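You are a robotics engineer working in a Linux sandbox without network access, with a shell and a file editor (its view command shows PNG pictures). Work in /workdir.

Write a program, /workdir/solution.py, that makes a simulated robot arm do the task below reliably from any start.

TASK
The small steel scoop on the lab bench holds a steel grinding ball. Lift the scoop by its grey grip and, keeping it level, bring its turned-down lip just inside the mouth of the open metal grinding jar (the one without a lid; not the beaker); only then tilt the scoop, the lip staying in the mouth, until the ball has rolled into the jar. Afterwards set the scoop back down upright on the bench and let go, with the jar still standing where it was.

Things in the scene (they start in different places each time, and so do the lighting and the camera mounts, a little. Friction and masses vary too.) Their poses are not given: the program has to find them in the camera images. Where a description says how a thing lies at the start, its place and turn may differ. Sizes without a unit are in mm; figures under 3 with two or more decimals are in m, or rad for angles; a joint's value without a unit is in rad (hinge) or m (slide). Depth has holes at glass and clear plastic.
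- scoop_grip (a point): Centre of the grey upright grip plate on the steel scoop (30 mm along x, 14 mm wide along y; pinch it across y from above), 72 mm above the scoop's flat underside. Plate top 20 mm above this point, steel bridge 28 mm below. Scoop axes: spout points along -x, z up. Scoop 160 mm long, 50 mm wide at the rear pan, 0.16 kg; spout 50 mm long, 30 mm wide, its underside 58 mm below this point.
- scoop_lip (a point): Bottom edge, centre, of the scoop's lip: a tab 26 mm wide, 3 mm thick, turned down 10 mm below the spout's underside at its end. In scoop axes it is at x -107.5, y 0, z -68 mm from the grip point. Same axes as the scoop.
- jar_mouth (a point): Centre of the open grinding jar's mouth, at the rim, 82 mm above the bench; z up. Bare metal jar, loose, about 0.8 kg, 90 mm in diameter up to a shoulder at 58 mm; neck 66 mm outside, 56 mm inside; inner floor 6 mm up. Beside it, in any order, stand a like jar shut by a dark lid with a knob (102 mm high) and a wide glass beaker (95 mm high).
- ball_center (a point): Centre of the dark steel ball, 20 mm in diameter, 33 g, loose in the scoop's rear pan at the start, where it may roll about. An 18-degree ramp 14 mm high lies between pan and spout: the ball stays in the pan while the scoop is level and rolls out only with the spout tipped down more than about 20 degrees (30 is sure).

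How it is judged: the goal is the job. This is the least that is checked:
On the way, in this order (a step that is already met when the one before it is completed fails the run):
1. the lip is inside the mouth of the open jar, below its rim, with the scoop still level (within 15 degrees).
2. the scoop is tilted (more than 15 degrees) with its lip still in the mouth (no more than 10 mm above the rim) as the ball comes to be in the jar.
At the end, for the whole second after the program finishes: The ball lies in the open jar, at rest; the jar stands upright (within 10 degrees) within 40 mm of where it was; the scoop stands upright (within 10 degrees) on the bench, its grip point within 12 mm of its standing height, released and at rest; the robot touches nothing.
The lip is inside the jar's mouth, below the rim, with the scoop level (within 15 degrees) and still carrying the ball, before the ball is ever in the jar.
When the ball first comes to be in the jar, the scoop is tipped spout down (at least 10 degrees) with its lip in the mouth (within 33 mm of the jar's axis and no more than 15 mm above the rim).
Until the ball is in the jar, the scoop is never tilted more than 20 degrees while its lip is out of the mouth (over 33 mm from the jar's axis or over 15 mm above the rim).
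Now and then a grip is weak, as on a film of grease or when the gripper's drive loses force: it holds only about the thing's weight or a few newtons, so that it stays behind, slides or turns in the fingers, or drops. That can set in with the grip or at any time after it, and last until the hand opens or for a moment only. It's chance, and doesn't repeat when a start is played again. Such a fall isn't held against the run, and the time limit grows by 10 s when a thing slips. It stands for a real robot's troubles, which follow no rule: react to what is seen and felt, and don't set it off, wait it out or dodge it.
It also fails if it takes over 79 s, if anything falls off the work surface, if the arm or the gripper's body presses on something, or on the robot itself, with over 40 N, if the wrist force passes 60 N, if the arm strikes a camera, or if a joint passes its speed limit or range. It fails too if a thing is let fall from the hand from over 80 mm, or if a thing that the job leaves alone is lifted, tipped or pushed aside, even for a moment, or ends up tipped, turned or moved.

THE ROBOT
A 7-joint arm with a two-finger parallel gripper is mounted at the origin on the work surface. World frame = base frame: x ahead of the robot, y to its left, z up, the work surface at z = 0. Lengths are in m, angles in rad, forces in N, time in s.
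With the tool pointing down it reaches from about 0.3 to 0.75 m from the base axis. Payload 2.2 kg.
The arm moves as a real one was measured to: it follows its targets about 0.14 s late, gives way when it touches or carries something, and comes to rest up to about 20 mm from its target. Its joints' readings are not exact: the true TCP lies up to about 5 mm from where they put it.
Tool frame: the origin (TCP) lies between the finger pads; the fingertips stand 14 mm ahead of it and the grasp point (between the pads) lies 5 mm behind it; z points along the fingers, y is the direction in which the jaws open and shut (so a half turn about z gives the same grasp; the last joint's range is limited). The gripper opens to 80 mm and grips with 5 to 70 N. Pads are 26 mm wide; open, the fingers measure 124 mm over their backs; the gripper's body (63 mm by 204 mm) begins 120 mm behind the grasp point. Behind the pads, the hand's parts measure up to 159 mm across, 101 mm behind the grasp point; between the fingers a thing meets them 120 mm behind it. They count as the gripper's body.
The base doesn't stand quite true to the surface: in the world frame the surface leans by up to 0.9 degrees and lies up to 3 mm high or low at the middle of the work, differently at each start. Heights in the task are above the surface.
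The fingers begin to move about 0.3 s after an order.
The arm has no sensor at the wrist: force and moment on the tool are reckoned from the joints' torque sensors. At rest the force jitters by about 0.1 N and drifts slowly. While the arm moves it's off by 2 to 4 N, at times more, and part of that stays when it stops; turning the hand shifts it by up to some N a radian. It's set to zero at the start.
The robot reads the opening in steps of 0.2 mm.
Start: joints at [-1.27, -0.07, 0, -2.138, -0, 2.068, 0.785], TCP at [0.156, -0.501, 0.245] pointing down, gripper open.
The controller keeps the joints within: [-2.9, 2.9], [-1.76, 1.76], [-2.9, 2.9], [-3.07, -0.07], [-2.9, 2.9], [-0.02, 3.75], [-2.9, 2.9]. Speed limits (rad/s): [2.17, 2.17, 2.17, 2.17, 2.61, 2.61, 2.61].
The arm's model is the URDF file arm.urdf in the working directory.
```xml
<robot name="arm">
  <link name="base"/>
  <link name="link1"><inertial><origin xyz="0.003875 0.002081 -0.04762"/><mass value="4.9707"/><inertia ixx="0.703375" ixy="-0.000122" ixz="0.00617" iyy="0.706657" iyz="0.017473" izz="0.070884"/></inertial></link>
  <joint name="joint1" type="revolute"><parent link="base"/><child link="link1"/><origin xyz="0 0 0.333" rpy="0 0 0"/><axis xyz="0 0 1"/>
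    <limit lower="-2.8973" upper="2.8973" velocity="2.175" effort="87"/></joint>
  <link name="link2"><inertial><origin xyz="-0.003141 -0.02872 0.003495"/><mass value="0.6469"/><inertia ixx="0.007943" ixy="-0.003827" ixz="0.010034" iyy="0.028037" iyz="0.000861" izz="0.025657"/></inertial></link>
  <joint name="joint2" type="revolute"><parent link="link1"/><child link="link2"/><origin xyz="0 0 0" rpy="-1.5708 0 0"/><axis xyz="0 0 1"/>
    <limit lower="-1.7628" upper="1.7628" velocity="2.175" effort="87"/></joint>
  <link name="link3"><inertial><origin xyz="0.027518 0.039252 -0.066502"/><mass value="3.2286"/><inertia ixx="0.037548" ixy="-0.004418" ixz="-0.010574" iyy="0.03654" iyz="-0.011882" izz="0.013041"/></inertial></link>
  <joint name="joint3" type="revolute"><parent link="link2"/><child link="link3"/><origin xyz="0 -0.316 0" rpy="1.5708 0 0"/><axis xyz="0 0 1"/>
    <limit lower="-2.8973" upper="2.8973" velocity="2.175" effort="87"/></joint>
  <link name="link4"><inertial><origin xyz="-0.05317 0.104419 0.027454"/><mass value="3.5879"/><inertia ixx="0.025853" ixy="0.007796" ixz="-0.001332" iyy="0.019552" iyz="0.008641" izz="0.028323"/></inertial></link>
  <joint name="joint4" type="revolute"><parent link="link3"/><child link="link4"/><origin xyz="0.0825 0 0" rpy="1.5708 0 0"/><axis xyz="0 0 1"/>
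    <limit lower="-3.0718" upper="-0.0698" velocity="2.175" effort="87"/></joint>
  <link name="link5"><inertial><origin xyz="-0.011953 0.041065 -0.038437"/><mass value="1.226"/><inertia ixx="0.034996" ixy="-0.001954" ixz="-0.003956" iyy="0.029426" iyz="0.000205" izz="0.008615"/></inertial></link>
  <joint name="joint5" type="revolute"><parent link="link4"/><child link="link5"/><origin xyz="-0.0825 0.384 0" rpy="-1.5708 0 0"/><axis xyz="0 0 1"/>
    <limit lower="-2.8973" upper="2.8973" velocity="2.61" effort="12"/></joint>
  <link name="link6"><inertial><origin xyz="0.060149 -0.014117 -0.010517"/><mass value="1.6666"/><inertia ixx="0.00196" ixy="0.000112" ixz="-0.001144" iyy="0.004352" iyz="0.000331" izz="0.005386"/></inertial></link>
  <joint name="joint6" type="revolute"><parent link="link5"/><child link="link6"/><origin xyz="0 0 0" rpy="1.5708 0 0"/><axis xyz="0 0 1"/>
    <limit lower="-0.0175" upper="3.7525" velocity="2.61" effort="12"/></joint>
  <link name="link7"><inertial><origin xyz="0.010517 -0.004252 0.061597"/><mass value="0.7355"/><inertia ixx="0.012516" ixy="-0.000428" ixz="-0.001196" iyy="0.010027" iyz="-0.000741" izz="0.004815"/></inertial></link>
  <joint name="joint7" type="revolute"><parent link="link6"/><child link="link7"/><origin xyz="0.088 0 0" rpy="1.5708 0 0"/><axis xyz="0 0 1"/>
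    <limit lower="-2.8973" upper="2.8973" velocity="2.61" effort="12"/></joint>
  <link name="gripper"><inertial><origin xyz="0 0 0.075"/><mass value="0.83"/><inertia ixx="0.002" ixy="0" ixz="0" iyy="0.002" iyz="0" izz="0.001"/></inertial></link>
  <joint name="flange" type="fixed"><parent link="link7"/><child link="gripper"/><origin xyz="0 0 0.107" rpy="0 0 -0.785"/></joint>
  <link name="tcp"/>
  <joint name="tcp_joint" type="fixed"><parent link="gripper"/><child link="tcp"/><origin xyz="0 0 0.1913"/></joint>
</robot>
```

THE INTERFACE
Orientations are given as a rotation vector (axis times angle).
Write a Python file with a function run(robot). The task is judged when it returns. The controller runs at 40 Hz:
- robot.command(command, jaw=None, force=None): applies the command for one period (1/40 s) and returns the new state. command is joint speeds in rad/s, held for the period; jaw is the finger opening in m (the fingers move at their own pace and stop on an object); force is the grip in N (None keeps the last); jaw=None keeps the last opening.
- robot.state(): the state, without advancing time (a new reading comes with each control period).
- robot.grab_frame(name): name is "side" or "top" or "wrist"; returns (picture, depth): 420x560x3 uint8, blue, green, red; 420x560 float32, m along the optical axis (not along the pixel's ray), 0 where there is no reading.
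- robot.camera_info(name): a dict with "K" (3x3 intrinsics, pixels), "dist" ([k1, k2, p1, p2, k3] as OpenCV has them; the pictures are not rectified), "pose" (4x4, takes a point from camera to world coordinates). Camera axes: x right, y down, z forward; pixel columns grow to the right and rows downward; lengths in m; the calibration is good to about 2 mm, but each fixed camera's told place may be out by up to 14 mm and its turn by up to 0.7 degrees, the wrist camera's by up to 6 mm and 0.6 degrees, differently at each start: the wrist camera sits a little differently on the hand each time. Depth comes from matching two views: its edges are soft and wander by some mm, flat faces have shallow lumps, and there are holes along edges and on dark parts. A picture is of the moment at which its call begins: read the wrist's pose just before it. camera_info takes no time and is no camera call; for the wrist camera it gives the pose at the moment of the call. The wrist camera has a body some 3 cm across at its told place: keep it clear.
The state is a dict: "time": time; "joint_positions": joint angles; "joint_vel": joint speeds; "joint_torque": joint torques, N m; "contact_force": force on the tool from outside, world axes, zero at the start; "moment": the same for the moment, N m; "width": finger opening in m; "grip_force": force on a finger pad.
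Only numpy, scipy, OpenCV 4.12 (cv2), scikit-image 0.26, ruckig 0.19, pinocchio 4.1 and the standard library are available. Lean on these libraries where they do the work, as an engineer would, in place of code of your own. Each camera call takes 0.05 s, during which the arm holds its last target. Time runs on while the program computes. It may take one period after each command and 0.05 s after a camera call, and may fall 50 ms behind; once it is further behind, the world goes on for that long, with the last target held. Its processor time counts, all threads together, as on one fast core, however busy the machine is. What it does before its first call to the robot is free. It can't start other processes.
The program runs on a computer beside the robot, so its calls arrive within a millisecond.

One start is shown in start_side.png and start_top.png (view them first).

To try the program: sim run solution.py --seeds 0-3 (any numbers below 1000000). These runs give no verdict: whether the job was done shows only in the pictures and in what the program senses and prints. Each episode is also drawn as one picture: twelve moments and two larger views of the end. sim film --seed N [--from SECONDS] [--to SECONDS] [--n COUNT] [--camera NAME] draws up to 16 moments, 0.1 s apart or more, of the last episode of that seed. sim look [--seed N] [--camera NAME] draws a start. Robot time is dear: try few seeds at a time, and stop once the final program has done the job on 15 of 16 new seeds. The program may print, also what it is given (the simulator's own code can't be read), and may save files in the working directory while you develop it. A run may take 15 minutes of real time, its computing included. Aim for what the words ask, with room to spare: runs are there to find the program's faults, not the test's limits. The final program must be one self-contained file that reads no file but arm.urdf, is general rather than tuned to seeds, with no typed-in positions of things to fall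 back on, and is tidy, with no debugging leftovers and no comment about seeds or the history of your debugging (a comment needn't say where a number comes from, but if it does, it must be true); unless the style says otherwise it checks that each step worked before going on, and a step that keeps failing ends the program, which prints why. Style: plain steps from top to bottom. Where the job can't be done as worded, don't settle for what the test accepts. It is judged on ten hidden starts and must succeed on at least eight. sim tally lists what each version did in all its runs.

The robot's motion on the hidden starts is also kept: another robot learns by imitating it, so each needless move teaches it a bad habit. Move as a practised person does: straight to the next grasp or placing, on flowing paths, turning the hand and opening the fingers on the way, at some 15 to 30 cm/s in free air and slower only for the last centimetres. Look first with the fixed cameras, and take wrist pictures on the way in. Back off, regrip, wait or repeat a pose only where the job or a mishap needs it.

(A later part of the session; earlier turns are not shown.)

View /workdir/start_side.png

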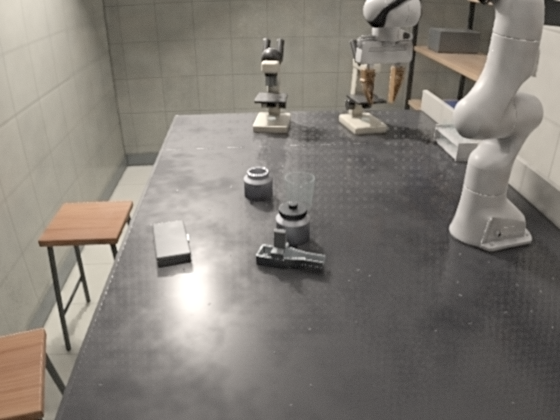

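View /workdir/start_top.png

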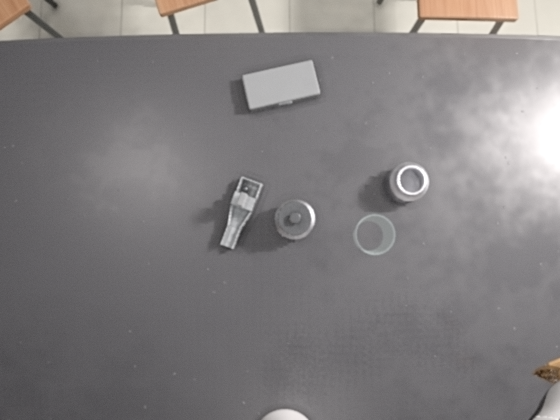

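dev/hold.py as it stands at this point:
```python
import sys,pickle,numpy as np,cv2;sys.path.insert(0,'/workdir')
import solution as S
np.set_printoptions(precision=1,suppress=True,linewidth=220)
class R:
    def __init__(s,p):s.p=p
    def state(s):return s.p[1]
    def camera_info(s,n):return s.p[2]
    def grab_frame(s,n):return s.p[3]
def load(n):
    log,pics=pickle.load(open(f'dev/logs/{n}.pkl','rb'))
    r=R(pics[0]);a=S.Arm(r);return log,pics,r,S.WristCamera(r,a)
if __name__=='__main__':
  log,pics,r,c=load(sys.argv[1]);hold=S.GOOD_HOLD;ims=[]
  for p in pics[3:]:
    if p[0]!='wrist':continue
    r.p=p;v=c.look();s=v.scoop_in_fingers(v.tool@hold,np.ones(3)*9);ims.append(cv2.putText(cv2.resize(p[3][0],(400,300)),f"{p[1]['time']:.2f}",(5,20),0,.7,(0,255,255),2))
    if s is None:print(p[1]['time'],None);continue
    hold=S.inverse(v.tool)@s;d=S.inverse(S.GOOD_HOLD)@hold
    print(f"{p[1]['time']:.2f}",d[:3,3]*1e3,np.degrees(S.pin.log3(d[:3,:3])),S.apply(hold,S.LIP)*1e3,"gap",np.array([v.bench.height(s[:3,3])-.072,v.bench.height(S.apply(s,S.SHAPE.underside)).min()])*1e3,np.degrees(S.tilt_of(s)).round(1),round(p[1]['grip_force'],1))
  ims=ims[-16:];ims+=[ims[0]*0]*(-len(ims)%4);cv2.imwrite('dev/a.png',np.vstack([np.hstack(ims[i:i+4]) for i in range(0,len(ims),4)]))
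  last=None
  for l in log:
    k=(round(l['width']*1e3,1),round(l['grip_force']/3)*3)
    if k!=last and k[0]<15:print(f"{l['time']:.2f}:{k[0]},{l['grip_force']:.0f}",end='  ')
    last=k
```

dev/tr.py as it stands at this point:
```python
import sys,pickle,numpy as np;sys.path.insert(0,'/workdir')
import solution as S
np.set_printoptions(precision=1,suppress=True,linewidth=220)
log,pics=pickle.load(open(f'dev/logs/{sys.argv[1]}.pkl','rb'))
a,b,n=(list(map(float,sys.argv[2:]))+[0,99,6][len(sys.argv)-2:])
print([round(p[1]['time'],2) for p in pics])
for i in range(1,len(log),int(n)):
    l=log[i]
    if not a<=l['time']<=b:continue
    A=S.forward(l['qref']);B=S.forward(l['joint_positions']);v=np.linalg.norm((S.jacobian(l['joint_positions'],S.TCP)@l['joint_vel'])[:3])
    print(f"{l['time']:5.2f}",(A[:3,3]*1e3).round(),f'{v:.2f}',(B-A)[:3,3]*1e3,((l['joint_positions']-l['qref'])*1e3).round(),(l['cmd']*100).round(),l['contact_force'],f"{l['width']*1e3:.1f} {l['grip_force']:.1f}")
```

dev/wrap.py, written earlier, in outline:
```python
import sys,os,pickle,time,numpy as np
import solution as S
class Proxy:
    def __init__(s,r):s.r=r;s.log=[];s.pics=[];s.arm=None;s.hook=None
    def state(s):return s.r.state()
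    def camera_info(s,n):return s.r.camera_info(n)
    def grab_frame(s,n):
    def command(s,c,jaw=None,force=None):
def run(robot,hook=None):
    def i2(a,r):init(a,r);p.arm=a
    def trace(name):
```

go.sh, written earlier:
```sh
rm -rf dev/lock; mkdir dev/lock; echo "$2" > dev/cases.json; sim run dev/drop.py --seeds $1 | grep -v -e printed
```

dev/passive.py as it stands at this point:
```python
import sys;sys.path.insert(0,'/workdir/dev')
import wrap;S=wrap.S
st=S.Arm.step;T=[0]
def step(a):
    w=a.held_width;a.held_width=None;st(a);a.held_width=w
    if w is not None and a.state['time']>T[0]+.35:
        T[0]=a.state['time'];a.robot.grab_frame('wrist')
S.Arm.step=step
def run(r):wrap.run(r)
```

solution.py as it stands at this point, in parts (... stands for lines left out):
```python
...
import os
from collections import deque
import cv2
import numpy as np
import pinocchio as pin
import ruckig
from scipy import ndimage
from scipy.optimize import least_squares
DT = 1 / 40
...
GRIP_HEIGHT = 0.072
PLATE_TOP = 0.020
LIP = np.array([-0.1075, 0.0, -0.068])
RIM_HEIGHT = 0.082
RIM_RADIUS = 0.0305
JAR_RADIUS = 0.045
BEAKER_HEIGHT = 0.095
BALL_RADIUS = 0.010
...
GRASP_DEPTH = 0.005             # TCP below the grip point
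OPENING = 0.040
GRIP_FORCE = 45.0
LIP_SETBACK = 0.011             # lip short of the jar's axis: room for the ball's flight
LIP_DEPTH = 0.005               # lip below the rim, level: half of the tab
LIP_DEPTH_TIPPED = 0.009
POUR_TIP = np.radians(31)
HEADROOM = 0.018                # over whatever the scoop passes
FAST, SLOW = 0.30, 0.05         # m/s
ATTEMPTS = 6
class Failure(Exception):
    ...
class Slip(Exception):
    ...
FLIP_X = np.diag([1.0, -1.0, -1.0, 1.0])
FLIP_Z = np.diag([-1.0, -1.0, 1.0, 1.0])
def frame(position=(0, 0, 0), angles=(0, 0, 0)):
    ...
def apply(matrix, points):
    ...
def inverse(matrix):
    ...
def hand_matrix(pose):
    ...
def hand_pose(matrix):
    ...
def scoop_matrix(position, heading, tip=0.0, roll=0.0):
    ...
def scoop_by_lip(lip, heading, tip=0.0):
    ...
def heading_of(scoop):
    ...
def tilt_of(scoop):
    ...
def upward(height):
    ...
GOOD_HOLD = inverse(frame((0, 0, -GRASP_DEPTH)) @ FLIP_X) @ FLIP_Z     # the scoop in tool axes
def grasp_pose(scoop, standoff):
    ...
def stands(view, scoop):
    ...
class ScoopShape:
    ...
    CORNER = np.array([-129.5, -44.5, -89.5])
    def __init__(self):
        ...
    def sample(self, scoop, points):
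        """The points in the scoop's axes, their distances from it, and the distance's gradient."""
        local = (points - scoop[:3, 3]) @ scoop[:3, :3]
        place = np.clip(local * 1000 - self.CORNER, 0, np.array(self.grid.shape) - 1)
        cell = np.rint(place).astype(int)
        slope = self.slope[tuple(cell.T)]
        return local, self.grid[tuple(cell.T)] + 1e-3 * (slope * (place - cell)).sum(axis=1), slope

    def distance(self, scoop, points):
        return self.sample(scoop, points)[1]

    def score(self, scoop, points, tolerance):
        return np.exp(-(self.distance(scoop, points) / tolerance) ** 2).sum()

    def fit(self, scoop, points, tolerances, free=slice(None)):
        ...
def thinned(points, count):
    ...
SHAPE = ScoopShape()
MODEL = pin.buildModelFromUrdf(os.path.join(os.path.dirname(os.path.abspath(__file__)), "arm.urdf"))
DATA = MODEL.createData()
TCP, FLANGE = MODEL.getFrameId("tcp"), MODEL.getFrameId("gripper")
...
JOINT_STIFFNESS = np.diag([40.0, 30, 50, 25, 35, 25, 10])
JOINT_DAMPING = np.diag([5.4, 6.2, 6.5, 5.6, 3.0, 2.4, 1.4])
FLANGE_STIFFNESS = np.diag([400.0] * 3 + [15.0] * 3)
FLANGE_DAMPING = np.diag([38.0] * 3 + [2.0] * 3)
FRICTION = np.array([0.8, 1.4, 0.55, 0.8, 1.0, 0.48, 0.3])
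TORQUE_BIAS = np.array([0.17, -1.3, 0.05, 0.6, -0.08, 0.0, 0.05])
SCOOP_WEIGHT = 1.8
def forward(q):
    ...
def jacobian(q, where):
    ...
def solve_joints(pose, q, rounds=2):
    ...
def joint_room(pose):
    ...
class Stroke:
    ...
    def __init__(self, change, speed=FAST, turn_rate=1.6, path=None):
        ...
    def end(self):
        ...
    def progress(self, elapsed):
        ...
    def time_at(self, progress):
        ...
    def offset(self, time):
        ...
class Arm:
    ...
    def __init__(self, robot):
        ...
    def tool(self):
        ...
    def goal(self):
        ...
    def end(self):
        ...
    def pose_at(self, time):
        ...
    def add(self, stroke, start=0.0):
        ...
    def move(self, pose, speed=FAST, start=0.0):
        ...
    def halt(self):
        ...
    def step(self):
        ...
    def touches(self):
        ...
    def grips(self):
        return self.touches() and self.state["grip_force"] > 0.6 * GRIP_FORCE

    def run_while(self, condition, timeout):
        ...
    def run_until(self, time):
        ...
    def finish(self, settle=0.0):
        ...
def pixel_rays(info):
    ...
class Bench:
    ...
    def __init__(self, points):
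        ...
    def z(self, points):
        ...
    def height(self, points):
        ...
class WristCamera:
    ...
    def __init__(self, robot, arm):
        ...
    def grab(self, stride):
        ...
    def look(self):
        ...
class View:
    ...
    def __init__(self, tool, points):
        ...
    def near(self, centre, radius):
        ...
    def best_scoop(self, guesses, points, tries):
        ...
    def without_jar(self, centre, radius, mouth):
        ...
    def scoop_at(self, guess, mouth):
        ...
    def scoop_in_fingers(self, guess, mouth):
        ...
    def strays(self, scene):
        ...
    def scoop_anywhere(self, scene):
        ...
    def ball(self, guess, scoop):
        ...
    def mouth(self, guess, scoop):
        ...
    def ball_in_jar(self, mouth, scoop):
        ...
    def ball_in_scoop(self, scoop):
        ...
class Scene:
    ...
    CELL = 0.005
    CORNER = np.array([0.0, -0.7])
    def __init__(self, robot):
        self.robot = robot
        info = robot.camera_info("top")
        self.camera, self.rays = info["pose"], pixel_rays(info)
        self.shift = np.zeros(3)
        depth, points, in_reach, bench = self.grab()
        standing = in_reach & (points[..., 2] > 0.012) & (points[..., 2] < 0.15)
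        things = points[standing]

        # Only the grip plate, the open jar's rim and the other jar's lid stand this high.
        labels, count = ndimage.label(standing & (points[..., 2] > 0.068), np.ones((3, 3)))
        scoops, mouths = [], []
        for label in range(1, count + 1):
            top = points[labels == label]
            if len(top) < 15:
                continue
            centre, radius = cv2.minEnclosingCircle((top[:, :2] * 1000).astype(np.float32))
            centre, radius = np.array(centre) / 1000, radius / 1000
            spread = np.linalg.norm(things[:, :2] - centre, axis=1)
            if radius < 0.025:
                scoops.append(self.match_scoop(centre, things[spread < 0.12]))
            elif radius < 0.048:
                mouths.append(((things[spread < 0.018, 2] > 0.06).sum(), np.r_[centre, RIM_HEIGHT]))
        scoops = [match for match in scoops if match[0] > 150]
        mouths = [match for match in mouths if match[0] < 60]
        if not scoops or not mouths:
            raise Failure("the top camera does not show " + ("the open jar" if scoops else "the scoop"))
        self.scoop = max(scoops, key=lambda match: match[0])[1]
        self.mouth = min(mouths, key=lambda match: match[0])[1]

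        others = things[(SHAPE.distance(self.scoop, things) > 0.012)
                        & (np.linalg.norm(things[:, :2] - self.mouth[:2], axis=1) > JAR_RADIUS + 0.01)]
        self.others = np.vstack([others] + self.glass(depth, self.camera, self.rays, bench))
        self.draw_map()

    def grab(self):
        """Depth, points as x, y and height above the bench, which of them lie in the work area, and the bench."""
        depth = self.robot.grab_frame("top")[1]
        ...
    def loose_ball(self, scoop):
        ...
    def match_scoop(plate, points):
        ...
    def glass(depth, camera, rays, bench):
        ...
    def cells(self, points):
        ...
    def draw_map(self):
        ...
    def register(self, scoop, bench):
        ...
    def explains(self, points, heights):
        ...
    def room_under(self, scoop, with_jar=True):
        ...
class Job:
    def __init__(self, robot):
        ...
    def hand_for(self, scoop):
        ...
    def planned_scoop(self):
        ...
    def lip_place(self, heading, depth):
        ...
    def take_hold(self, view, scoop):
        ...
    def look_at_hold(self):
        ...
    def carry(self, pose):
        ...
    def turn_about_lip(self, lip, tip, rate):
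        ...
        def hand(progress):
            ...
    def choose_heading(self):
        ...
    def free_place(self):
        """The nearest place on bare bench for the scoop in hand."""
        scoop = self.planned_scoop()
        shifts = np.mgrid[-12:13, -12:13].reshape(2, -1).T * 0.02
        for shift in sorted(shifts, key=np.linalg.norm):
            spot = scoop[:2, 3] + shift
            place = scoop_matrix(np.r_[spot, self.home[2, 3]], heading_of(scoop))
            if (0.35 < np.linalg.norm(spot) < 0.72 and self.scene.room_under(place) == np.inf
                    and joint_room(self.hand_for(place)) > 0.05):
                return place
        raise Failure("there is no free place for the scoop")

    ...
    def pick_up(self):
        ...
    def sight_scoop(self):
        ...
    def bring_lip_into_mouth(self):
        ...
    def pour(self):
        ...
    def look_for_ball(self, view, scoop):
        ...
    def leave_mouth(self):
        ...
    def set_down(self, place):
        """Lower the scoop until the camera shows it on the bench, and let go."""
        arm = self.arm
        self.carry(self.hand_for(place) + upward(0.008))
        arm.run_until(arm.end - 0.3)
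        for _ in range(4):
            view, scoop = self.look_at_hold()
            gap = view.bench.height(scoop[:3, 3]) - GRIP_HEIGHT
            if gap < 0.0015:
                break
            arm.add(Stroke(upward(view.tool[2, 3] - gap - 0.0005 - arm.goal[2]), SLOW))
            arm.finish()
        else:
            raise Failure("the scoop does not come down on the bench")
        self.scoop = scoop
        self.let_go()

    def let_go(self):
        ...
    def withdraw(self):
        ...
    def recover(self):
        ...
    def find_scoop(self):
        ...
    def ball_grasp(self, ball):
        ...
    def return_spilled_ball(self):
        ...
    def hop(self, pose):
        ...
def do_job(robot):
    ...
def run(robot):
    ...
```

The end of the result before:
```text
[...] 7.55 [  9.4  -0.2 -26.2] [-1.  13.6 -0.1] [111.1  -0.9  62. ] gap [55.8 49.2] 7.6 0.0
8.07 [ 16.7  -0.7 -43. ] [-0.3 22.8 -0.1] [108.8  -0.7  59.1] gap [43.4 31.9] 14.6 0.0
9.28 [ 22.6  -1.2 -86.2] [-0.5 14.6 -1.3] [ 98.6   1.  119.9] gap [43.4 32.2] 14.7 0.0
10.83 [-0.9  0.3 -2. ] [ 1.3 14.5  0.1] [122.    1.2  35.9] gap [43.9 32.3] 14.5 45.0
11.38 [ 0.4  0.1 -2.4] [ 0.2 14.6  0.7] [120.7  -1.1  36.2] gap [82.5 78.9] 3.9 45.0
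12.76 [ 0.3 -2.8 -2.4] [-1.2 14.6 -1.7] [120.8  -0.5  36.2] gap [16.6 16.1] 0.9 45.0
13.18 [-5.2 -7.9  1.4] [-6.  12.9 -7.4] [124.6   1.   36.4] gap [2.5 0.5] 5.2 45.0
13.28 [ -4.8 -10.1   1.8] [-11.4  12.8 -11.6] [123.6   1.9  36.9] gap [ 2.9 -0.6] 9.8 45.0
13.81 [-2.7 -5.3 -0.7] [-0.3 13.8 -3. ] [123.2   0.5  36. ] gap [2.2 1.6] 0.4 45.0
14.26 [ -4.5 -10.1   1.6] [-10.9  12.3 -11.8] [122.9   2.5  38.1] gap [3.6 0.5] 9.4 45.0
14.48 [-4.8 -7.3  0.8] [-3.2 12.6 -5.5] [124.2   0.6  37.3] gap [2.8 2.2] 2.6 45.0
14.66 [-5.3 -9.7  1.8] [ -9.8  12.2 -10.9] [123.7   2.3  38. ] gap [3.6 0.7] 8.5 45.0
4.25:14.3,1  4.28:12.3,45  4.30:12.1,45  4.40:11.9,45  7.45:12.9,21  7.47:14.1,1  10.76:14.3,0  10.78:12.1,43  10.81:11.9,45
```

```bash
cd /workdir; python3 - <<'E'
s=open('solution.py').read()
a=s.index('        place = np.clip(local');b=s.index('    def distance(self')
s=s[:a]+'''        place = local * 1000 - self.CORNER
        inside = np.clip(place, 0, np.array(self.grid.shape) - 1)
        cell = np.rint(inside).astype(int)
        slope = self.slope[tuple(cell.T)]
        further = (slope * (inside - cell) + np.abs(place - inside)).sum(axis=1)
        return local, self.grid[tuple(cell.T)] + 1e-3 * further, slope

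'''+s[b:]
open('solution.py','w').write(s)
E
python3 dev/hold.py 502_8518 | sed -n 9,19p
sh dev/go.sh 28 '[["pick_up",0.7,0.5,0.016]]'
sh dev/go.sh 29 '[["bring",0,0.5,0.016]]'
sh dev/go.sh 33-35 '[["pick_up",0.65,0.5,0.016],["pick_up",0.75,0.5,0.016],["pick_up",0.85,0.5,0.016]]'
```

```text
10.83 [-1.   0.8 -2. ] [ 1.2 14.5  0.4] [122.1   1.   35.8] gap [43.9 32.4] 14.5 45.0
11.38 [ 0.4 -0.5 -2.4] [ 0.  14.6  0.2] [120.8  -1.   36.1] gap [82.5 78.9] 3.9 45.0
12.76 [ 0.4 -0.3 -2.5] [ 0.1 14.6  0.4] [120.8  -0.9  36.1] gap [16.6 15.7] 0.1 45.0
13.18 [ 0.4 -0.5 -2.4] [-0.  14.4  0.3] [120.6  -1.   36.6] gap [ 0.3 -0.4] 0.3 45.0
13.28 [ 0.4 -0.2 -2.5] [-0.2 14.4  0.4] [120.6  -1.1  36.6] gap [ 0.3 -0.3] 0.3 45.0
13.81 [ 0.5 -0.5 -2.4] [ 0.1 14.4  0.3] [120.6  -1.1  36.5] gap [1.3 0.3] 0.2 45.0
14.26 [ 0.5 -0.4 -2.5] [-0.  13.9  0.5] [120.2  -1.4  37.7] gap [ 1.  -0.5] 0.6 45.0
14.48 [ 0.4 -0.5 -2.4] [-0.2 13.9  0.3] [120.3  -1.4  37.7] gap [ 0.9 -0.4] 0.6 45.0
14.66 [ 0.5 -0.5 -2.5] [-0.1 13.8  0.5] [120.1  -1.7  37.8] gap [ 0.9 -0.4] 0.6 45.0
4.25:14.3,1  4.28:12.3,45  4.30:12.1,45  4.40:11.9,45  7.45:12.9,21  7.47:14.1,1  10.76:14.3,0  10.78:12.1,43  10.81:11.9,45  seed 28: ran (23.15 s, 0.12 s of it while the program computed)
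  peaks (forces smoothed over 0.04 s; joint_speed as a share of its limit): {'wrist_N': 3.61, 'joint_speed': 0.49}
    case ['pick_up', 0.7, 0.5, 0.016]
    inject 5.12
    [5.45] Mishap: the grip gave way
    [8.70] Mishap: the grip gave way
    [21.85] Done: the ball is in the jar.
    <pick_up 4.4> <let_go 6.0> <find_scoop 7.0> <recover 7.0> <return_spilled_ball 7.0> <pick_up 8.6> <let_go 9.3> <find_scoop 9.4> <recover 9.4> <return_spilled_ball 9.5> <pick_up 10.3> 13.7:r10z6.5t0 14.2:r11z-6.1t0 <bring_lip_into_mouth 14.2> 15.8:r10z-8.5t31 <pour 15.8> 16.7:r10z14.7t4 <let_go 20.8> <set_down 20.8> <withdraw 21.9>
    log 9909_8772
seed 28 drawn, picture: /workdir/pics/film_51_28.png
1 run
seed 29: ran (25.38 s, 0.11 s of it while the program computed)
  peaks (forces smoothed over 0.04 s; joint_speed as a share of its limit): {'wrist_N': 3.84, 'joint_speed': 0.58}
    case ['bring', 0, 0.5, 0.016]
    inject 7.12
    [7.45] Mishap: the grip gave way
    [24.08] Done: the ball is in the jar.
    <pick_up 4.4> 6.3:r8z21.7t0 7.1:r11z-5.5t0 <bring_lip_into_mouth 7.1> <let_go 8.0> <find_scoop 9.4> <pick_up 10.9> 11.4:r9z12.6t4 <let_go 13.8> <set_down 13.8> <find_scoop 13.9> <recover 13.9> <return_spilled_ball 14.0> <pick_up 15.2> 16.4:r12z21.1t0 16.9:r11z8.4t0 17.3:r11z-5.4t0 <bring_lip_into_mouth 17.3> 18.9:r9z-8.3t31 <pour 18.9> 19.8:r11z14.7t4 <let_go 23.1> <set_down 23.1> <withdraw 24.1>
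    log 11347_8904
seed 29 drawn, picture: /workdir/pics/film_52_29.png
1 run
seed 33: ran (17.95 s)
  peaks (forces smoothed over 0.04 s; joint_speed as a share of its limit): {'wrist_N': 3.24, 'joint_speed': 0.53}
    case ['pick_up', 0.75, 0.5, 0.016]
    [4.62] Mishap: the grip gave way
    inject 5.22
    [5.58] Mishap: the grip gave way
    [16.65] Done: the ball is in the jar.
    <pick_up 4.5> <let_go 6.2> <find_scoop 6.2> <recover 6.2> <return_spilled_ball 6.3> <pick_up 7.6> 9.3:r12z21.4t0 9.7:r12z9.9t0 10.2:r11z-5.2t0 <bring_lip_into_mouth 10.2> 11.7:r9z-8.5t31 <pour 11.7> 12.7:r11z14.4t4 <let_go 15.6> <set_down 15.6> <withdraw 16.6>
    log 13900_9007
seed 34: ran (19.84 s, 0.12 s of it while the program computed)
  peaks (forces smoothed over 0.04 s; joint_speed as a share of its limit): {'wrist_N': 3.1, 'joint_speed': 0.54}
    case ['pick_up', 0.65, 0.5, 0.016]
    inject 5.25
    [5.62] Mishap: the grip gave way
    [18.54] Done: the ball is in the jar.
    <pick_up 4.6> <let_go 6.2> <find_scoop 7.3> <recover 7.3> <return_spilled_ball 7.3> <pick_up 9.0> 10.6:r10z22.3t1 11.0:r12z12.5t1 11.5:r12z-5.8t0 <bring_lip_into_mouth 11.5> 13.1:r9z-8.3t31 <pour 13.1> 14.0:r11z14.4t4 <let_go 17.5> <set_down 17.5> <withdraw 18.5>
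    log 13899_8992
seed 35: ran (21.9 s)
  peaks (forces smoothed over 0.04 s; joint_speed as a share of its limit): {'wrist_N': 4.11, 'joint_speed': 0.47}
    case ['pick_up', 0.85, 0.5, 0.016]
    [4.72] Mishap: the grip gave way
    inject 5.55
    [6.53] Mishap: the grip gave way
    [20.60] Done: the ball is in the jar.
    <pick_up 4.6> <let_go 5.3> <find_scoop 5.4> <recover 5.4> <return_spilled_ball 5.5> <pick_up 6.5> <let_go 7.2> <find_scoop 7.2> <recover 7.2> <return_spilled_ball 7.3> <pick_up 8.1> 11.9:r12z10.3t0 12.5:r12z-6.6t0 <bring_lip_into_mouth 12.5> 14.1:r10z-8.6t31 <pour 14.1> 15.0:r10z14.8t4 <let_go 19.6> <set_down 19.6> <withdraw 20.6>
    log 13901_9025
seed 33 drawn, picture: /workdir/pics/film_55_33.png
seed 34 drawn, picture: /workdir/pics/film_55_34.png
seed 35 drawn, picture: /workdir/pics/film_55_35.png
3 run
```

```bash
cd /workdir; for n in 9909_8772 13900_9007 13901_9025; do python3 dev/hold.py $n > /tmp/o; head -9 /tmp/o; tail -1 /tmp/o; echo; done; python3 dev/tr.py 13901_9025 4.3 5 1
```

```text
4.35 [-0.4 -0.2  0.5] [ 0.5  0.2 -0.1] [108.2   0.6  62.1] gap [-0.2 -0.5] 0.5 45.0
4.70 [-0.7  0.1  0.6] [ 0.2  0.1 -0. ] [108.3   0.4  62.1] gap [14.9 14.4] 0.2 45.0
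5.33 [-0.4 -0.2  0.6] [ 0.6  0.2 -0.1] [108.1   0.8  62.1] gap [113.5 113.2] 0.5 45.0
5.55 [  0.3  -0.3 -31.6] [ 0.4  0.3 -0.4] [107.6   0.8  94. ] gap [80.8 80.3] 0.4 0.0
6.075 None
6.775 None
8.55 [ 1.1 -0.5 -0.4] [-0.1  0.1 -0.1] [106.6  -0.5  63.2] gap [-0.2 -0.6] 1.1 45.0
8.80 [ 1.4 -0.  -2.5] [0.2 0.  0. ] [106.2   0.1  65.4] gap [-0.  -0.6] 1.4 11.6
9.38 [ 0.7  0.1 -6.4] [-0.5  0.   0.3] [106.8  -1.1  69.3] gap [-0.3 -0.5] 0.8 0.0
4.28:14.3,0  4.30:12.1,44  4.35:11.9,45  5.45:12.9,21  5.47:14.1,0  8.47:14.3,1  8.50:12.3,45  8.53:12.1,45  8.68:11.9,45  8.70:12.8,25  8.72:13.3,15  8.75:13.4,13  8.88:11.9,45  9.18:12.9,22  9.20:14.3,0  10.15:14.3,1  10.18:12.1,44  10.20:11.9,45  20.68:12.9,22  20.70:14.3,0  
4.42 [-1.2 -0.7  0.8] [ 0.2  0.9 -0.6] [109.7   0.7  60.6] gap [-0.3 -0.7] 0.8 45.0
4.72 [-1.3 -0.4  0.8] [ 0.1  0.7 -0.5] [109.7   0.7  60.9] gap [6.4 6. ] 0.8 26.1
5.67 [ -5.5   4.6 -43. ] [-0.6 -0.8 -0.5] [112.    4.8 107.5] gap [2.2 1.3] 1.3 0.0
6.20 [ -2.9  15.6 -44.6] [-0.4  0.8  0.7] [111.3  13.8 106.1] gap [-0.2 -0.4] 0.9 0.0
7.55 [-0.9 -0.3  0.1] [ 0.7  0.8 -0.2] [109.4   0.8  61.4] gap [-0.5 -1. ] 0.9 45.0
7.90 [-1.  -0.5  0.4] [ 0.5  0.6 -0.4] [109.2   0.8  61.5] gap [14.4 14.2] 0.6 45.0
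8.55 [-1.  -0.8  0.4] [ 0.4  0.6 -0.9] [109.2   1.3  61.4] gap [100.5 100.3] 0.5 45.0
9.22 [-0.9 -0.2  0.3] [ 0.2  0.6 -0.4] [109.1   0.8  61.6] gap [99.6 99.2] 0.0 45.0
9.62 [-0.9 -0.3  0.3] [ 0.3  0.7 -0.4] [109.2   0.8  61.4] gap [88.9 88.4] 0.2 45.0
4.35:14.3,1  4.38:12.1,44  4.40:11.9,45  4.58:12.3,34  4.60:12.6,29  4.62:12.8,27  5.55:13.6,8  5.58:14.6,0  7.47:14.3,0  7.50:12.1,44  7.53:11.9,45  15.47:12.9,22  15.50:14.3,0  
4.58 [-0.6 -0.7  1. ] [ 0.2 -0.2 -0. ] [107.9  -0.4  62.4] gap [-0.2 -0.3] 0.3 45.0
4.83 [ 0.3 -0.5 -2.3] [ 0.1 -0.3  0.2] [106.7  -0.7  65.9] gap [-0.2 -0.2] 0.3 4.8
5.38 [ 0.6 -1.  -5.9] [-0.1 -0.2  0.2] [106.7  -1.3  69.3] gap [-0.1 -0.2] 0.2 0.0
6.40 [ 0.3 -0.6  0.4] [ 0.1 -0.2 -0.1] [106.9  -0.4  63. ] gap [-0.2 -0.3] 0.2 45.0
6.62 [ 0.4 -0.1 -0.8] [-0.1 -0.3  0.3] [106.7  -0.8  64.4] gap [-0.1 -0.2] 0.4 10.9
7.20 [-0.7 -0.7 -3.9] [ 0.3 -0.1  0.1] [108.1  -0.4  67.1] gap [-0.1 -0.3] 0.3 0.0
8.00 [ 0.4 -0.8 -1.5] [-0.3 -0.2  0. ] [106.9  -1.2  64.8] gap [-0.2 -0.5] 0.1 45.0
8.35 [ 0.3 -0.4 -1.5] [-0.6 -0.3  0.2] [106.9  -1.5  65. ] gap [10.7 10.6] 0.4 45.0
9.03 [ 0.4 -0.1 -1.5] [-0.4 -0.3  0.4] [106.7  -1.3  65. ] gap [122.6 122.4] 0.3 45.0
4.50:14.3,0  4.53:12.1,44  4.55:11.9,45  4.72:12.8,25  4.75:13.4,10  4.78:13.8,6  5.20:14.4,0  6.33:13.9,2  6.35:12.3,41  6.38:11.9,45  6.53:12.8,25  6.55:13.3,14  6.58:13.4,12  6.72:11.9,45  7.00:12.9,22  7.03:14.3,0  7.92:14.3,0  7.95:12.1,44  7.97:11.9,45  19.43:12.9,22  19.45:14.3,0  
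[0.0, 0.05, 3.2, 4.58, 4.83, 5.38, 5.42, 6.4, 6.62, 7.2, 7.25, 8.0, 8.35, 9.03, 11.5, 11.9, 12.47, 14.03, 14.95, 18.55, 19.05, 20.55]
 4.30 [616. 136.  69.] 0.00 [ 1.1  0.1 -0.7] [-1.  4.  2.  3. -3.  1.  2.] [ 3.  1. -3.  0.  2. -0.  1.] [-2.4  1.9  1. ] 33.8 0.0
 4.33 [616. 136.  69.] 0.00 [ 1.1  0.1 -0.7] [-1.  4.  2.  3. -3.  1.  2.] [ 2.  0. -2. -0.  1. -0.  1.] [-2.7  1.9  0.8] 31.6 0.0
 4.35 [616. 136.  69.] 0.00 [ 1.1  0.1 -0.7] [-1.  4.  1.  3. -3.  1.  2.] [ 2. -0. -2. -1.  0. -0.  1.] [-2.7  2.   1.2] 29.2 0.0
 4.38 [616. 136.  69.] 0.00 [ 1.1  0.1 -0.7] [-1.  4.  1.  3. -3.  1.  2.] [ 2. -1. -2. -1.  1. -0. -0.] [-2.5  2.3  0.8] 26.7 0.0
 4.40 [616. 136.  69.] 0.00 [ 1.1  0.1 -0.7] [-1.  4.  1.  3. -3.  1.  2.] [ 1. -1. -2. -1.  1. -0. -1.] [-2.9  2.2  0.9] 24.4 0.0
 4.42 [616. 136.  69.] 0.00 [ 1.1  0.1 -0.7] [-1.  4.  1.  3. -3.  1.  3.] [ 1. -1. -2. -1.  2. -0. -2.] [-3.2  2.   0.9] 21.8 0.0
 4.45 [616. 136.  69.] 0.00 [ 1.1  0.1 -0.7] [-1.  4.  1.  3. -3.  1.  3.] [ 1. -1. -2. -1.  2. -0. -3.] [-3.4  2.1  0.6] 19.3 0.0
 4.47 [616. 136.  69.] 0.00 [ 1.1  0.2 -0.7] [-1.  4.  1.  3. -3.  1.  3.] [ 1. -1. -2. -1.  2. -0. -2.] [-3.3  2.2  0.7] 16.8 0.0
 4.50 [616. 136.  69.] 0.01 [ 1.1  0.3 -0.7] [-1.  4.  2.  4. -3.  1.  3.] [ 1. -1. -2. -1.  2. -0. -1.] [-3.7  1.8  0.8] 14.3 0.1
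 4.53 [616. 136.  69.] 0.00 [ 1.   0.4 -0.7] [-1.  4.  2.  3. -3.  1.  2.] [ 2. -1. -3. -1. -4. -0.  1.] [-2.9  2.1  1.1] 12.1 44.4
 4.55 [616. 136.  69.] 0.00 [ 1.   0.4 -0.7] [-1.  4.  2.  4. -3.  1.  2.] [ 2. -1. -3. -1. -0. -0.  1.] [-3.1  2.6  0.8] 11.9 45.0
 4.58 [616. 136.  69.] 0.00 [ 1.   0.4 -0.7] [-1.  4.  2.  4. -3.  1.  2.] [ 2. -1. -2. -1.  1. -0. -0.] [-3.2  2.2  1.1] 11.9 45.0
 4.65 [616. 136.  70.] 0.00 [ 1.   0.4 -0.8] [-1.  4.  2.  3. -3.  1.  3.] [  5. -51.  -5.  -3.   4. -37.  -3.] [-3.3  2.6  1. ] 11.9 45.0
 4.67 [616. 136.  70.] 0.00 [ 1.1  0.4 -0.8] [-1.  4.  2.  3. -3.  1.  3.] [  2. -21.  -2.  -3.   2. -25.  -2.] [-3.4  2.2 -1. ] 11.9 45.0
 4.70 [616. 136.  70.] 0.01 [ 1.1  0.4 -0.9] [-1.  4.  2.  3. -3.  2.  3.] [  2. -21.  -3.  -1.   3. -26.  -2.] [-2.6  1.9 -1.7] 11.9 45.0
 4.72 [616. 136.  70.] 0.01 [ 1.1  0.3 -1.1] [-1.  4.  2.  3. -3.  2.  3.] [  2. -20.  -2.   3.   5. -24.  -2.] [-2.6  1.8 -1.6] 12.8 25.1
 4.75 [616. 136.  71.] 0.03 [ 1.   0.2 -1.3] [-1.  4.  2.  3. -3.  2.  3.] [ 1. 56. -2. 10.  2. 14. -1.] [-2.9  0.4 -1.2] 13.4 10.5
 4.78 [616. 136.  72.] 0.03 [ 0.8  0.  -1.4] [-1.  4.  2.  3. -3.  2.  2.] [ 1.  0. -0.  3.  2. -3. -0.] [-2.1  1.  -0.1] 13.8 6.2
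 4.80 [616. 136.  72.] 0.03 [ 0.7 -0.1 -1.2] [-1.  4.  1.  3. -3.  1.  2.] [ 0. -2.  1.  2. -0. -1.  2.] [-3.2  1.1 -0.1] 13.8 5.1
 4.83 [616. 136.  73.] 0.03 [ 0.5 -0.2 -1. ] [-1.  3.  1.  2. -3.  0.  2.] [ 0.  1.  1.  2. -4.  2.  4.] [-2.5  1.6 -0.1] 13.8 4.8
 4.90 [616. 136.  74.] 0.03 [ 0.2 -0.3 -0.2] [-2.  1.  1.  2. -3. -2.  2.] [ 3. 12. -1.  6. -7. 19.  7.] [-2.1  1.9 -0. ] 13.8 4.6
 4.92 [616. 136.  75.] 0.02 [ 0.2 -0.3  0.1] [-2.  1.  2.  2. -3. -2.  2.] [ 2.  8. -2.  2.  2. 11. -2.] [-2.2  1.9 -0.2] 13.8 4.6
 4.95 [616. 136.  75.] 0.02 [ 0.4 -0.3  0.3] [-2.  0.  2.  2. -3. -2.  2.] [ 3. 10. -3.  3.  4. 12. -3.] [-1.8  1.9 -0.2] 13.8 4.6
 4.97 [616. 136.  75.] 0.01 [ 0.5 -0.3  0.4] [-2.  0.  2.  2. -3. -1.  2.] [ 3. 11. -3.  5.  4.  7. -3.] [-1.6  1.5  0.1] 13.8 4.6
 5.00 [616. 136.  75.] 0.00 [ 0.5 -0.2  0.4] [-2.  0.  2.  2. -3. -1.  2.] [ 2. 10. -3.  5.  4.  7. -3.] [-1.7  1.4 -0.2] 13.8 4.6
```

```bash
cd /workdir; python3 - <<'E'
s=open('solution.py').read()
def rep(a,b):
    global s
    assert s.count(a)==1,a
    s=s.replace(a,b)
rep('''        others = things[(SHAPE.distance(self.scoop, things) > 0.012)
                        & (np.linalg.norm(things[:, :2] - self.mouth[:2], axis=1) > JAR_RADIUS + 0.01)]
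''','''        x, y, _ = apply(inverse(self.scoop), things).T
        of_scoop = (x > -0.125) & (x < 0.067) & (np.abs(y) < 0.04)
        of_jar = np.linalg.norm(things[:, :2] - self.mouth[:2], axis=1) < JAR_RADIUS + 0.012
        others = things[~of_scoop & ~of_jar]
''')
rep('''        """The nearest place on bare bench for the scoop in hand."""
        scoop = self.planned_scoop()
''','''        """The nearest place on bare bench for the scoop in hand."""
        scoop = self.planned_scoop()
        if np.linalg.norm((scoop - self.home)[:2, 3]) < 0.02:
            return self.home
''')
rep('''        self.carry(self.hand_for(place) + upward(0.008))
''','''        rest = self.hand_for(place)
        self.carry(rest + upward(np.clip(arm.goal[2] - rest[2], 0, 0.008)))
''')
rep('> 0.6 * GRIP_FORCE','> 0.8 * GRIP_FORCE')
open('solution.py','w').write(s)
E
cat > dev/spill.py <<'E'
import sys;sys.path.insert(0,'/workdir/dev')
import wrap,numpy as np;S=wrap.S
orig=S.Job.bring_lip_into_mouth;done=[]
def spill(j):
    if done:return orig(j)
    done.append(1);a=j.arm
    j.carry(j.hand_for(S.scoop_matrix(j.home[:3,3]+[-.04,0,.012],np.radians(95))));a.finish()
    lip=S.apply(j.planned_scoop(),S.LIP)
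    j.turn_about_lip(lip,.3,.3);a.finish(.3);j.turn_about_lip(lip,.4,.1);a.finish(.7);j.turn_about_lip(lip,0,.6);a.finish(1.5)
    j.slips=3;raise S.Slip('test spill')
S.Job.bring_lip_into_mouth=spill
def run(r):wrap.run(r)
E
sim run dev/spill.py --seeds 0,4 | grep -v printed
```

```text
seed 0: ran (26.27 s)
  peaks (forces smoothed over 0.04 s; joint_speed as a share of its limit): {'wrist_N': 7.99, 'joint_speed': 0.45}
    [13.12] Mishap: test spill
    [24.98] The scoop is empty, but the ball was not seen in the jar.
    <pick_up 4.2> <let_go 14.5> <set_down 14.5> <let_go 14.5> <find_scoop 14.6> <recover 14.6> <return_spilled_ball 14.7> <pick_up 15.4> 17.2:r7z22.3t0 17.7:r12z11.2t0 18.2:r11z-5.0t1 <bring_lip_into_mouth 18.2> 19.8:r11z-8.7t31 19.9:r11z-8.7t31 20.0:r10z-8.8t31 <pour 20.0> 20.9:r11z14.8t4 <let_go 23.9> <set_down 23.9> <withdraw 24.9> <return_spilled_ball 25.0>
    log 19355_9203
seed 4: ran (28.75 s)
  peaks (forces smoothed over 0.04 s; joint_speed as a share of its limit): {'wrist_N': 5.85, 'joint_speed': 0.42}
    [13.65] Mishap: test spill
    [27.45] The scoop is empty, but the ball was not seen in the jar.
    <pick_up 4.5> <let_go 15.0> <set_down 15.0> <let_go 15.0> <find_scoop 15.1> <recover 15.1> <return_spilled_ball 15.2> <pick_up 15.9> 19.2:r11z8.7t0 19.7:r11z-5.0t0 <bring_lip_into_mouth 19.7> 21.2:r11z-8.8t31 21.4:r10z-8.8t31 21.5:r10z-8.7t31 <pour 21.5> 22.4:r11z14.7t4 <let_go 26.4> <set_down 26.4> <withdraw 27.4> <return_spilled_ball 27.4>
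    log 19354_9209
seed 0 drawn, picture: /workdir/pics/film_57_0.png
seed 4 drawn, picture: /workdir/pics/film_57_4.png
2 run
```

View /workdir/pics/film_57_0.png

```bash
cd /workdir; python3 - <<'E'
import pickle,cv2,numpy as np
r=[]
for n in('19355_9203','19354_9209'):
    log,pics=pickle.load(open(f'dev/logs/{n}.pkl','rb'));r.append(np.hstack([p[3][0] for p in pics if p[0]=='top']))
cv2.imwrite('dev/a.png',np.vstack(r))
E
```

View /workdir/dev/a.png

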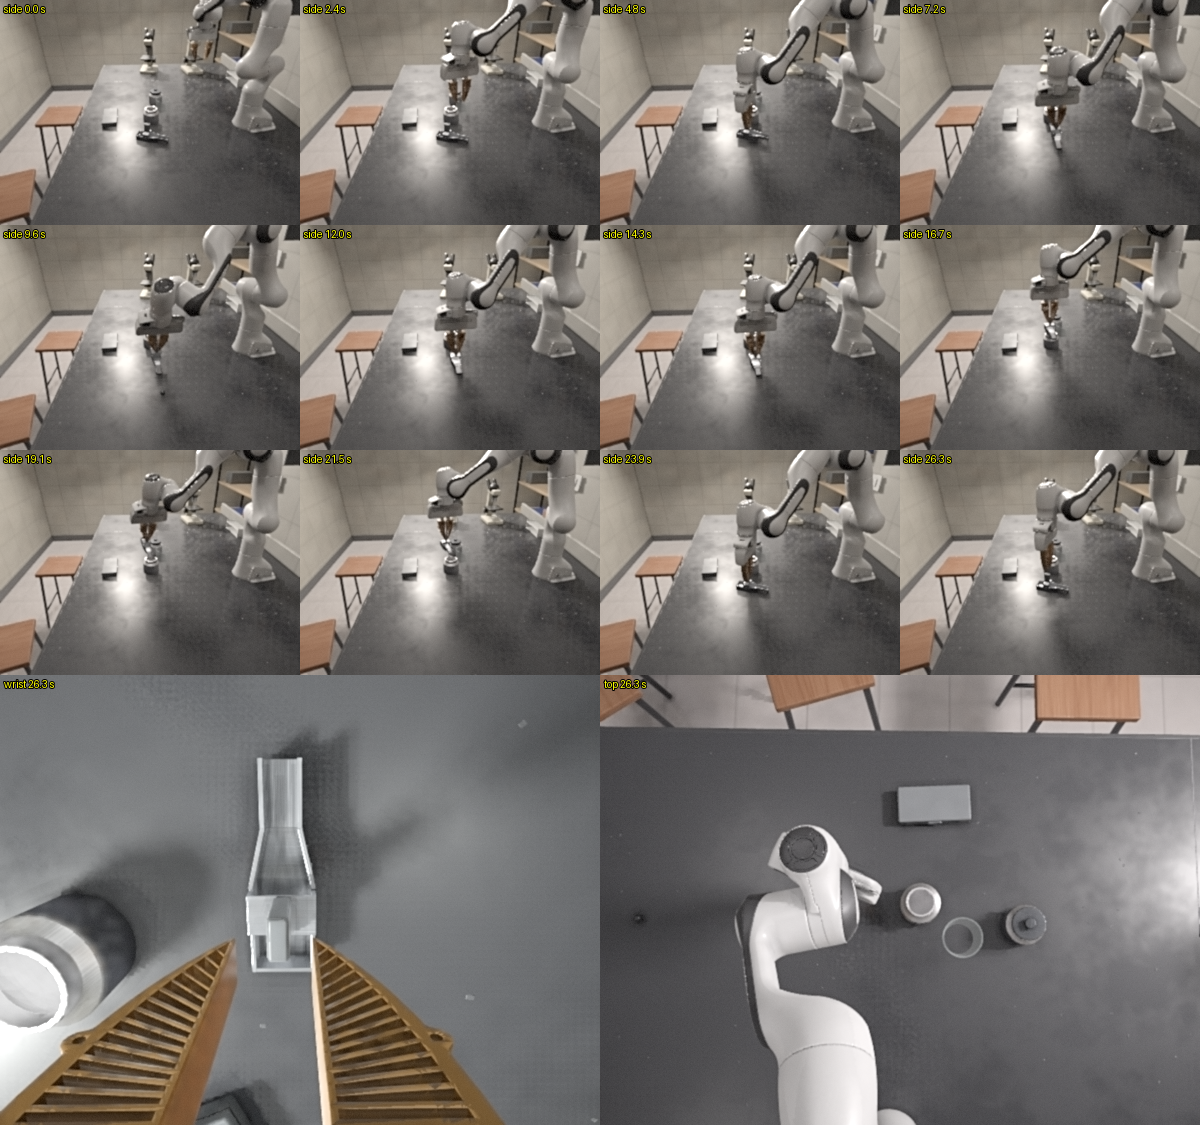

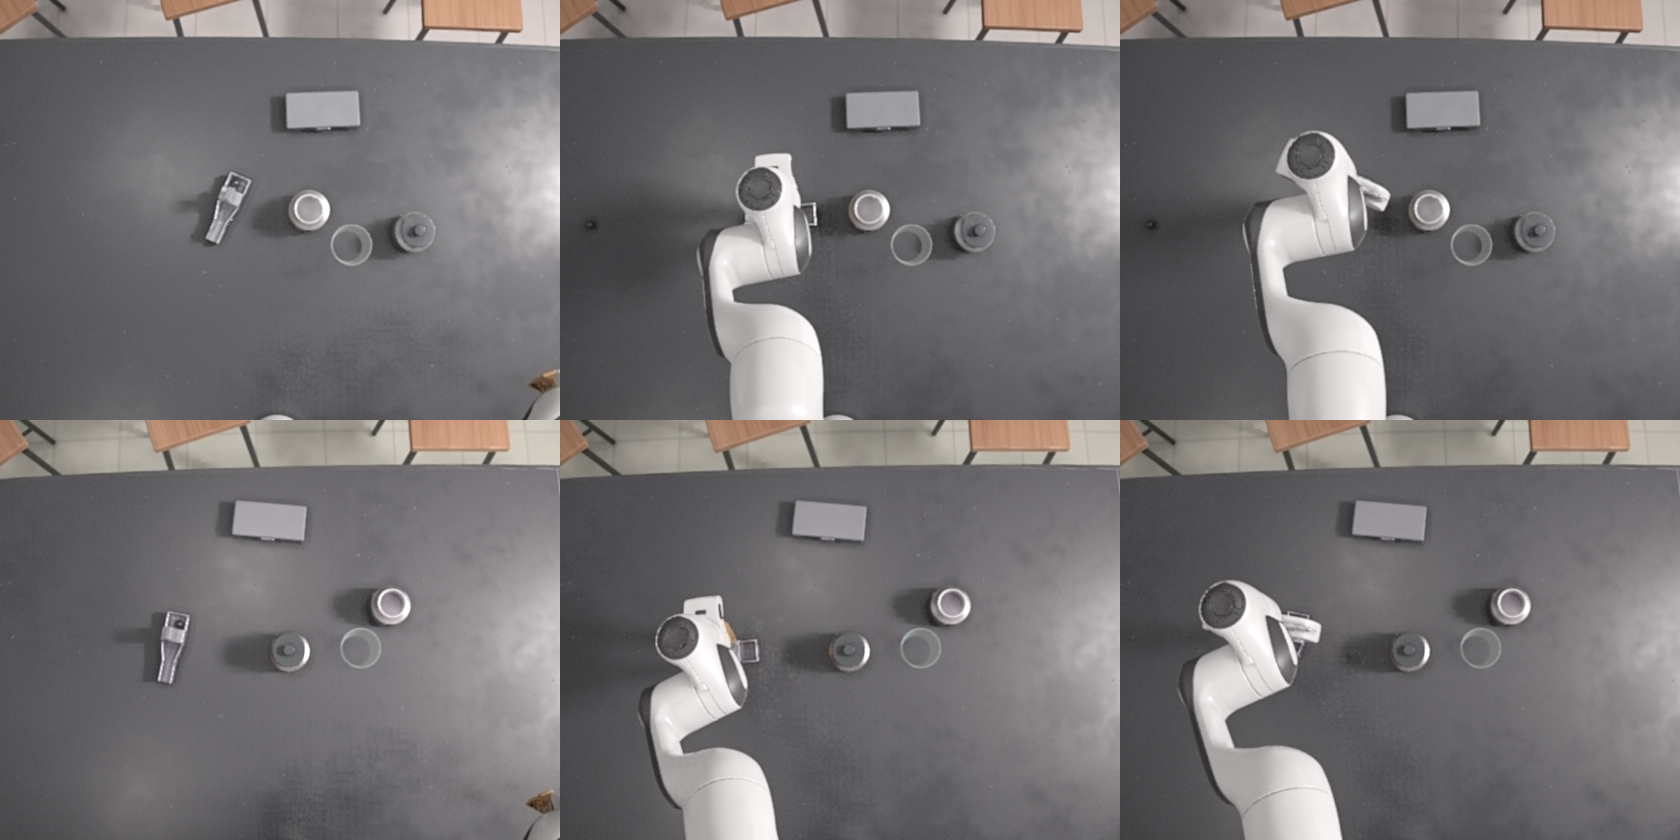

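```bash
cd /workdir; sed -i 's/j.home\[:3,3\]+\[-.04,0,.012\]/np.array([.35,-.12,j.home[2,3]+.012])/; s/a.finish(1.5)/a.finish();j.carry(j.hand_for(j.home)+S.upward(.01));a.finish()/; s/np.radians(95)/np.radians(88)/' dev/spill.py; sim run dev/spill.py --seeds 0,4 | grep -v printed
```

```text
seed 0: ran (36.61 s, 0.06 s of it while the program computed)
  peaks (forces smoothed over 0.04 s; joint_speed as a share of its limit): {'wrist_N': 6.57, 'joint_speed': 0.57}
    [14.93] Mishap: test spill
    [35.25] Done: the ball is in the jar.
    <pick_up 4.2> <let_go 16.2> <set_down 16.2> <let_go 16.2> <find_scoop 16.4> <recover 16.4> <return_spilled_ball 25.0> <pick_up 26.7> 28.1:r11z22.3t1 28.5:r12z11.1t0 29.0:r11z-5.3t1 <bring_lip_into_mouth 29.0> 30.6:r9z-8.5t31 <pour 30.6> 31.5:r11z14.4t4 <let_go 34.2> <set_down 34.2> <withdraw 35.2>
    log 22596_9367
seed 4: ran (33.36 s, 0.06 s of it while the program computed)
  peaks (forces smoothed over 0.04 s; joint_speed as a share of its limit): {'wrist_N': 5.71, 'joint_speed': 0.69}
    [14.90] Mishap: test spill
    [17.23] Mishap: the grip gave way
    [18.90] Mishap: the grip gave way
    [32.00] The scoop is empty, but the ball was not seen in the jar.
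    <pick_up 4.5> <let_go 16.2> <set_down 16.2> <let_go 16.2> <find_scoop 16.3> <recover 16.3> <return_spilled_ball 16.4> <pick_up 17.1> <let_go 17.9> <find_scoop 18.0> <recover 18.0> <return_spilled_ball 18.0> <pick_up 18.8> <let_go 19.5> <find_scoop 19.6> <recover 19.6> <return_spilled_ball 19.7> <pick_up 20.5> 23.8:r11z10.6t0 24.3:r11z-5.2t0 <bring_lip_into_mouth 24.3> 25.8:r9z-8.6t31 25.9:r10z-7.9t31 26.1:r10z-8.2t31 <pour 26.1> 27.0:r10z14.7t4 <let_go 30.9> <set_down 30.9> <withdraw 31.9> <return_spilled_ball 32.0>
    log 22597_9383
seed 0 drawn, picture: /workdir/pics/film_59_0.png
seed 4 drawn, picture: /workdir/pics/film_59_4.png
2 run
```

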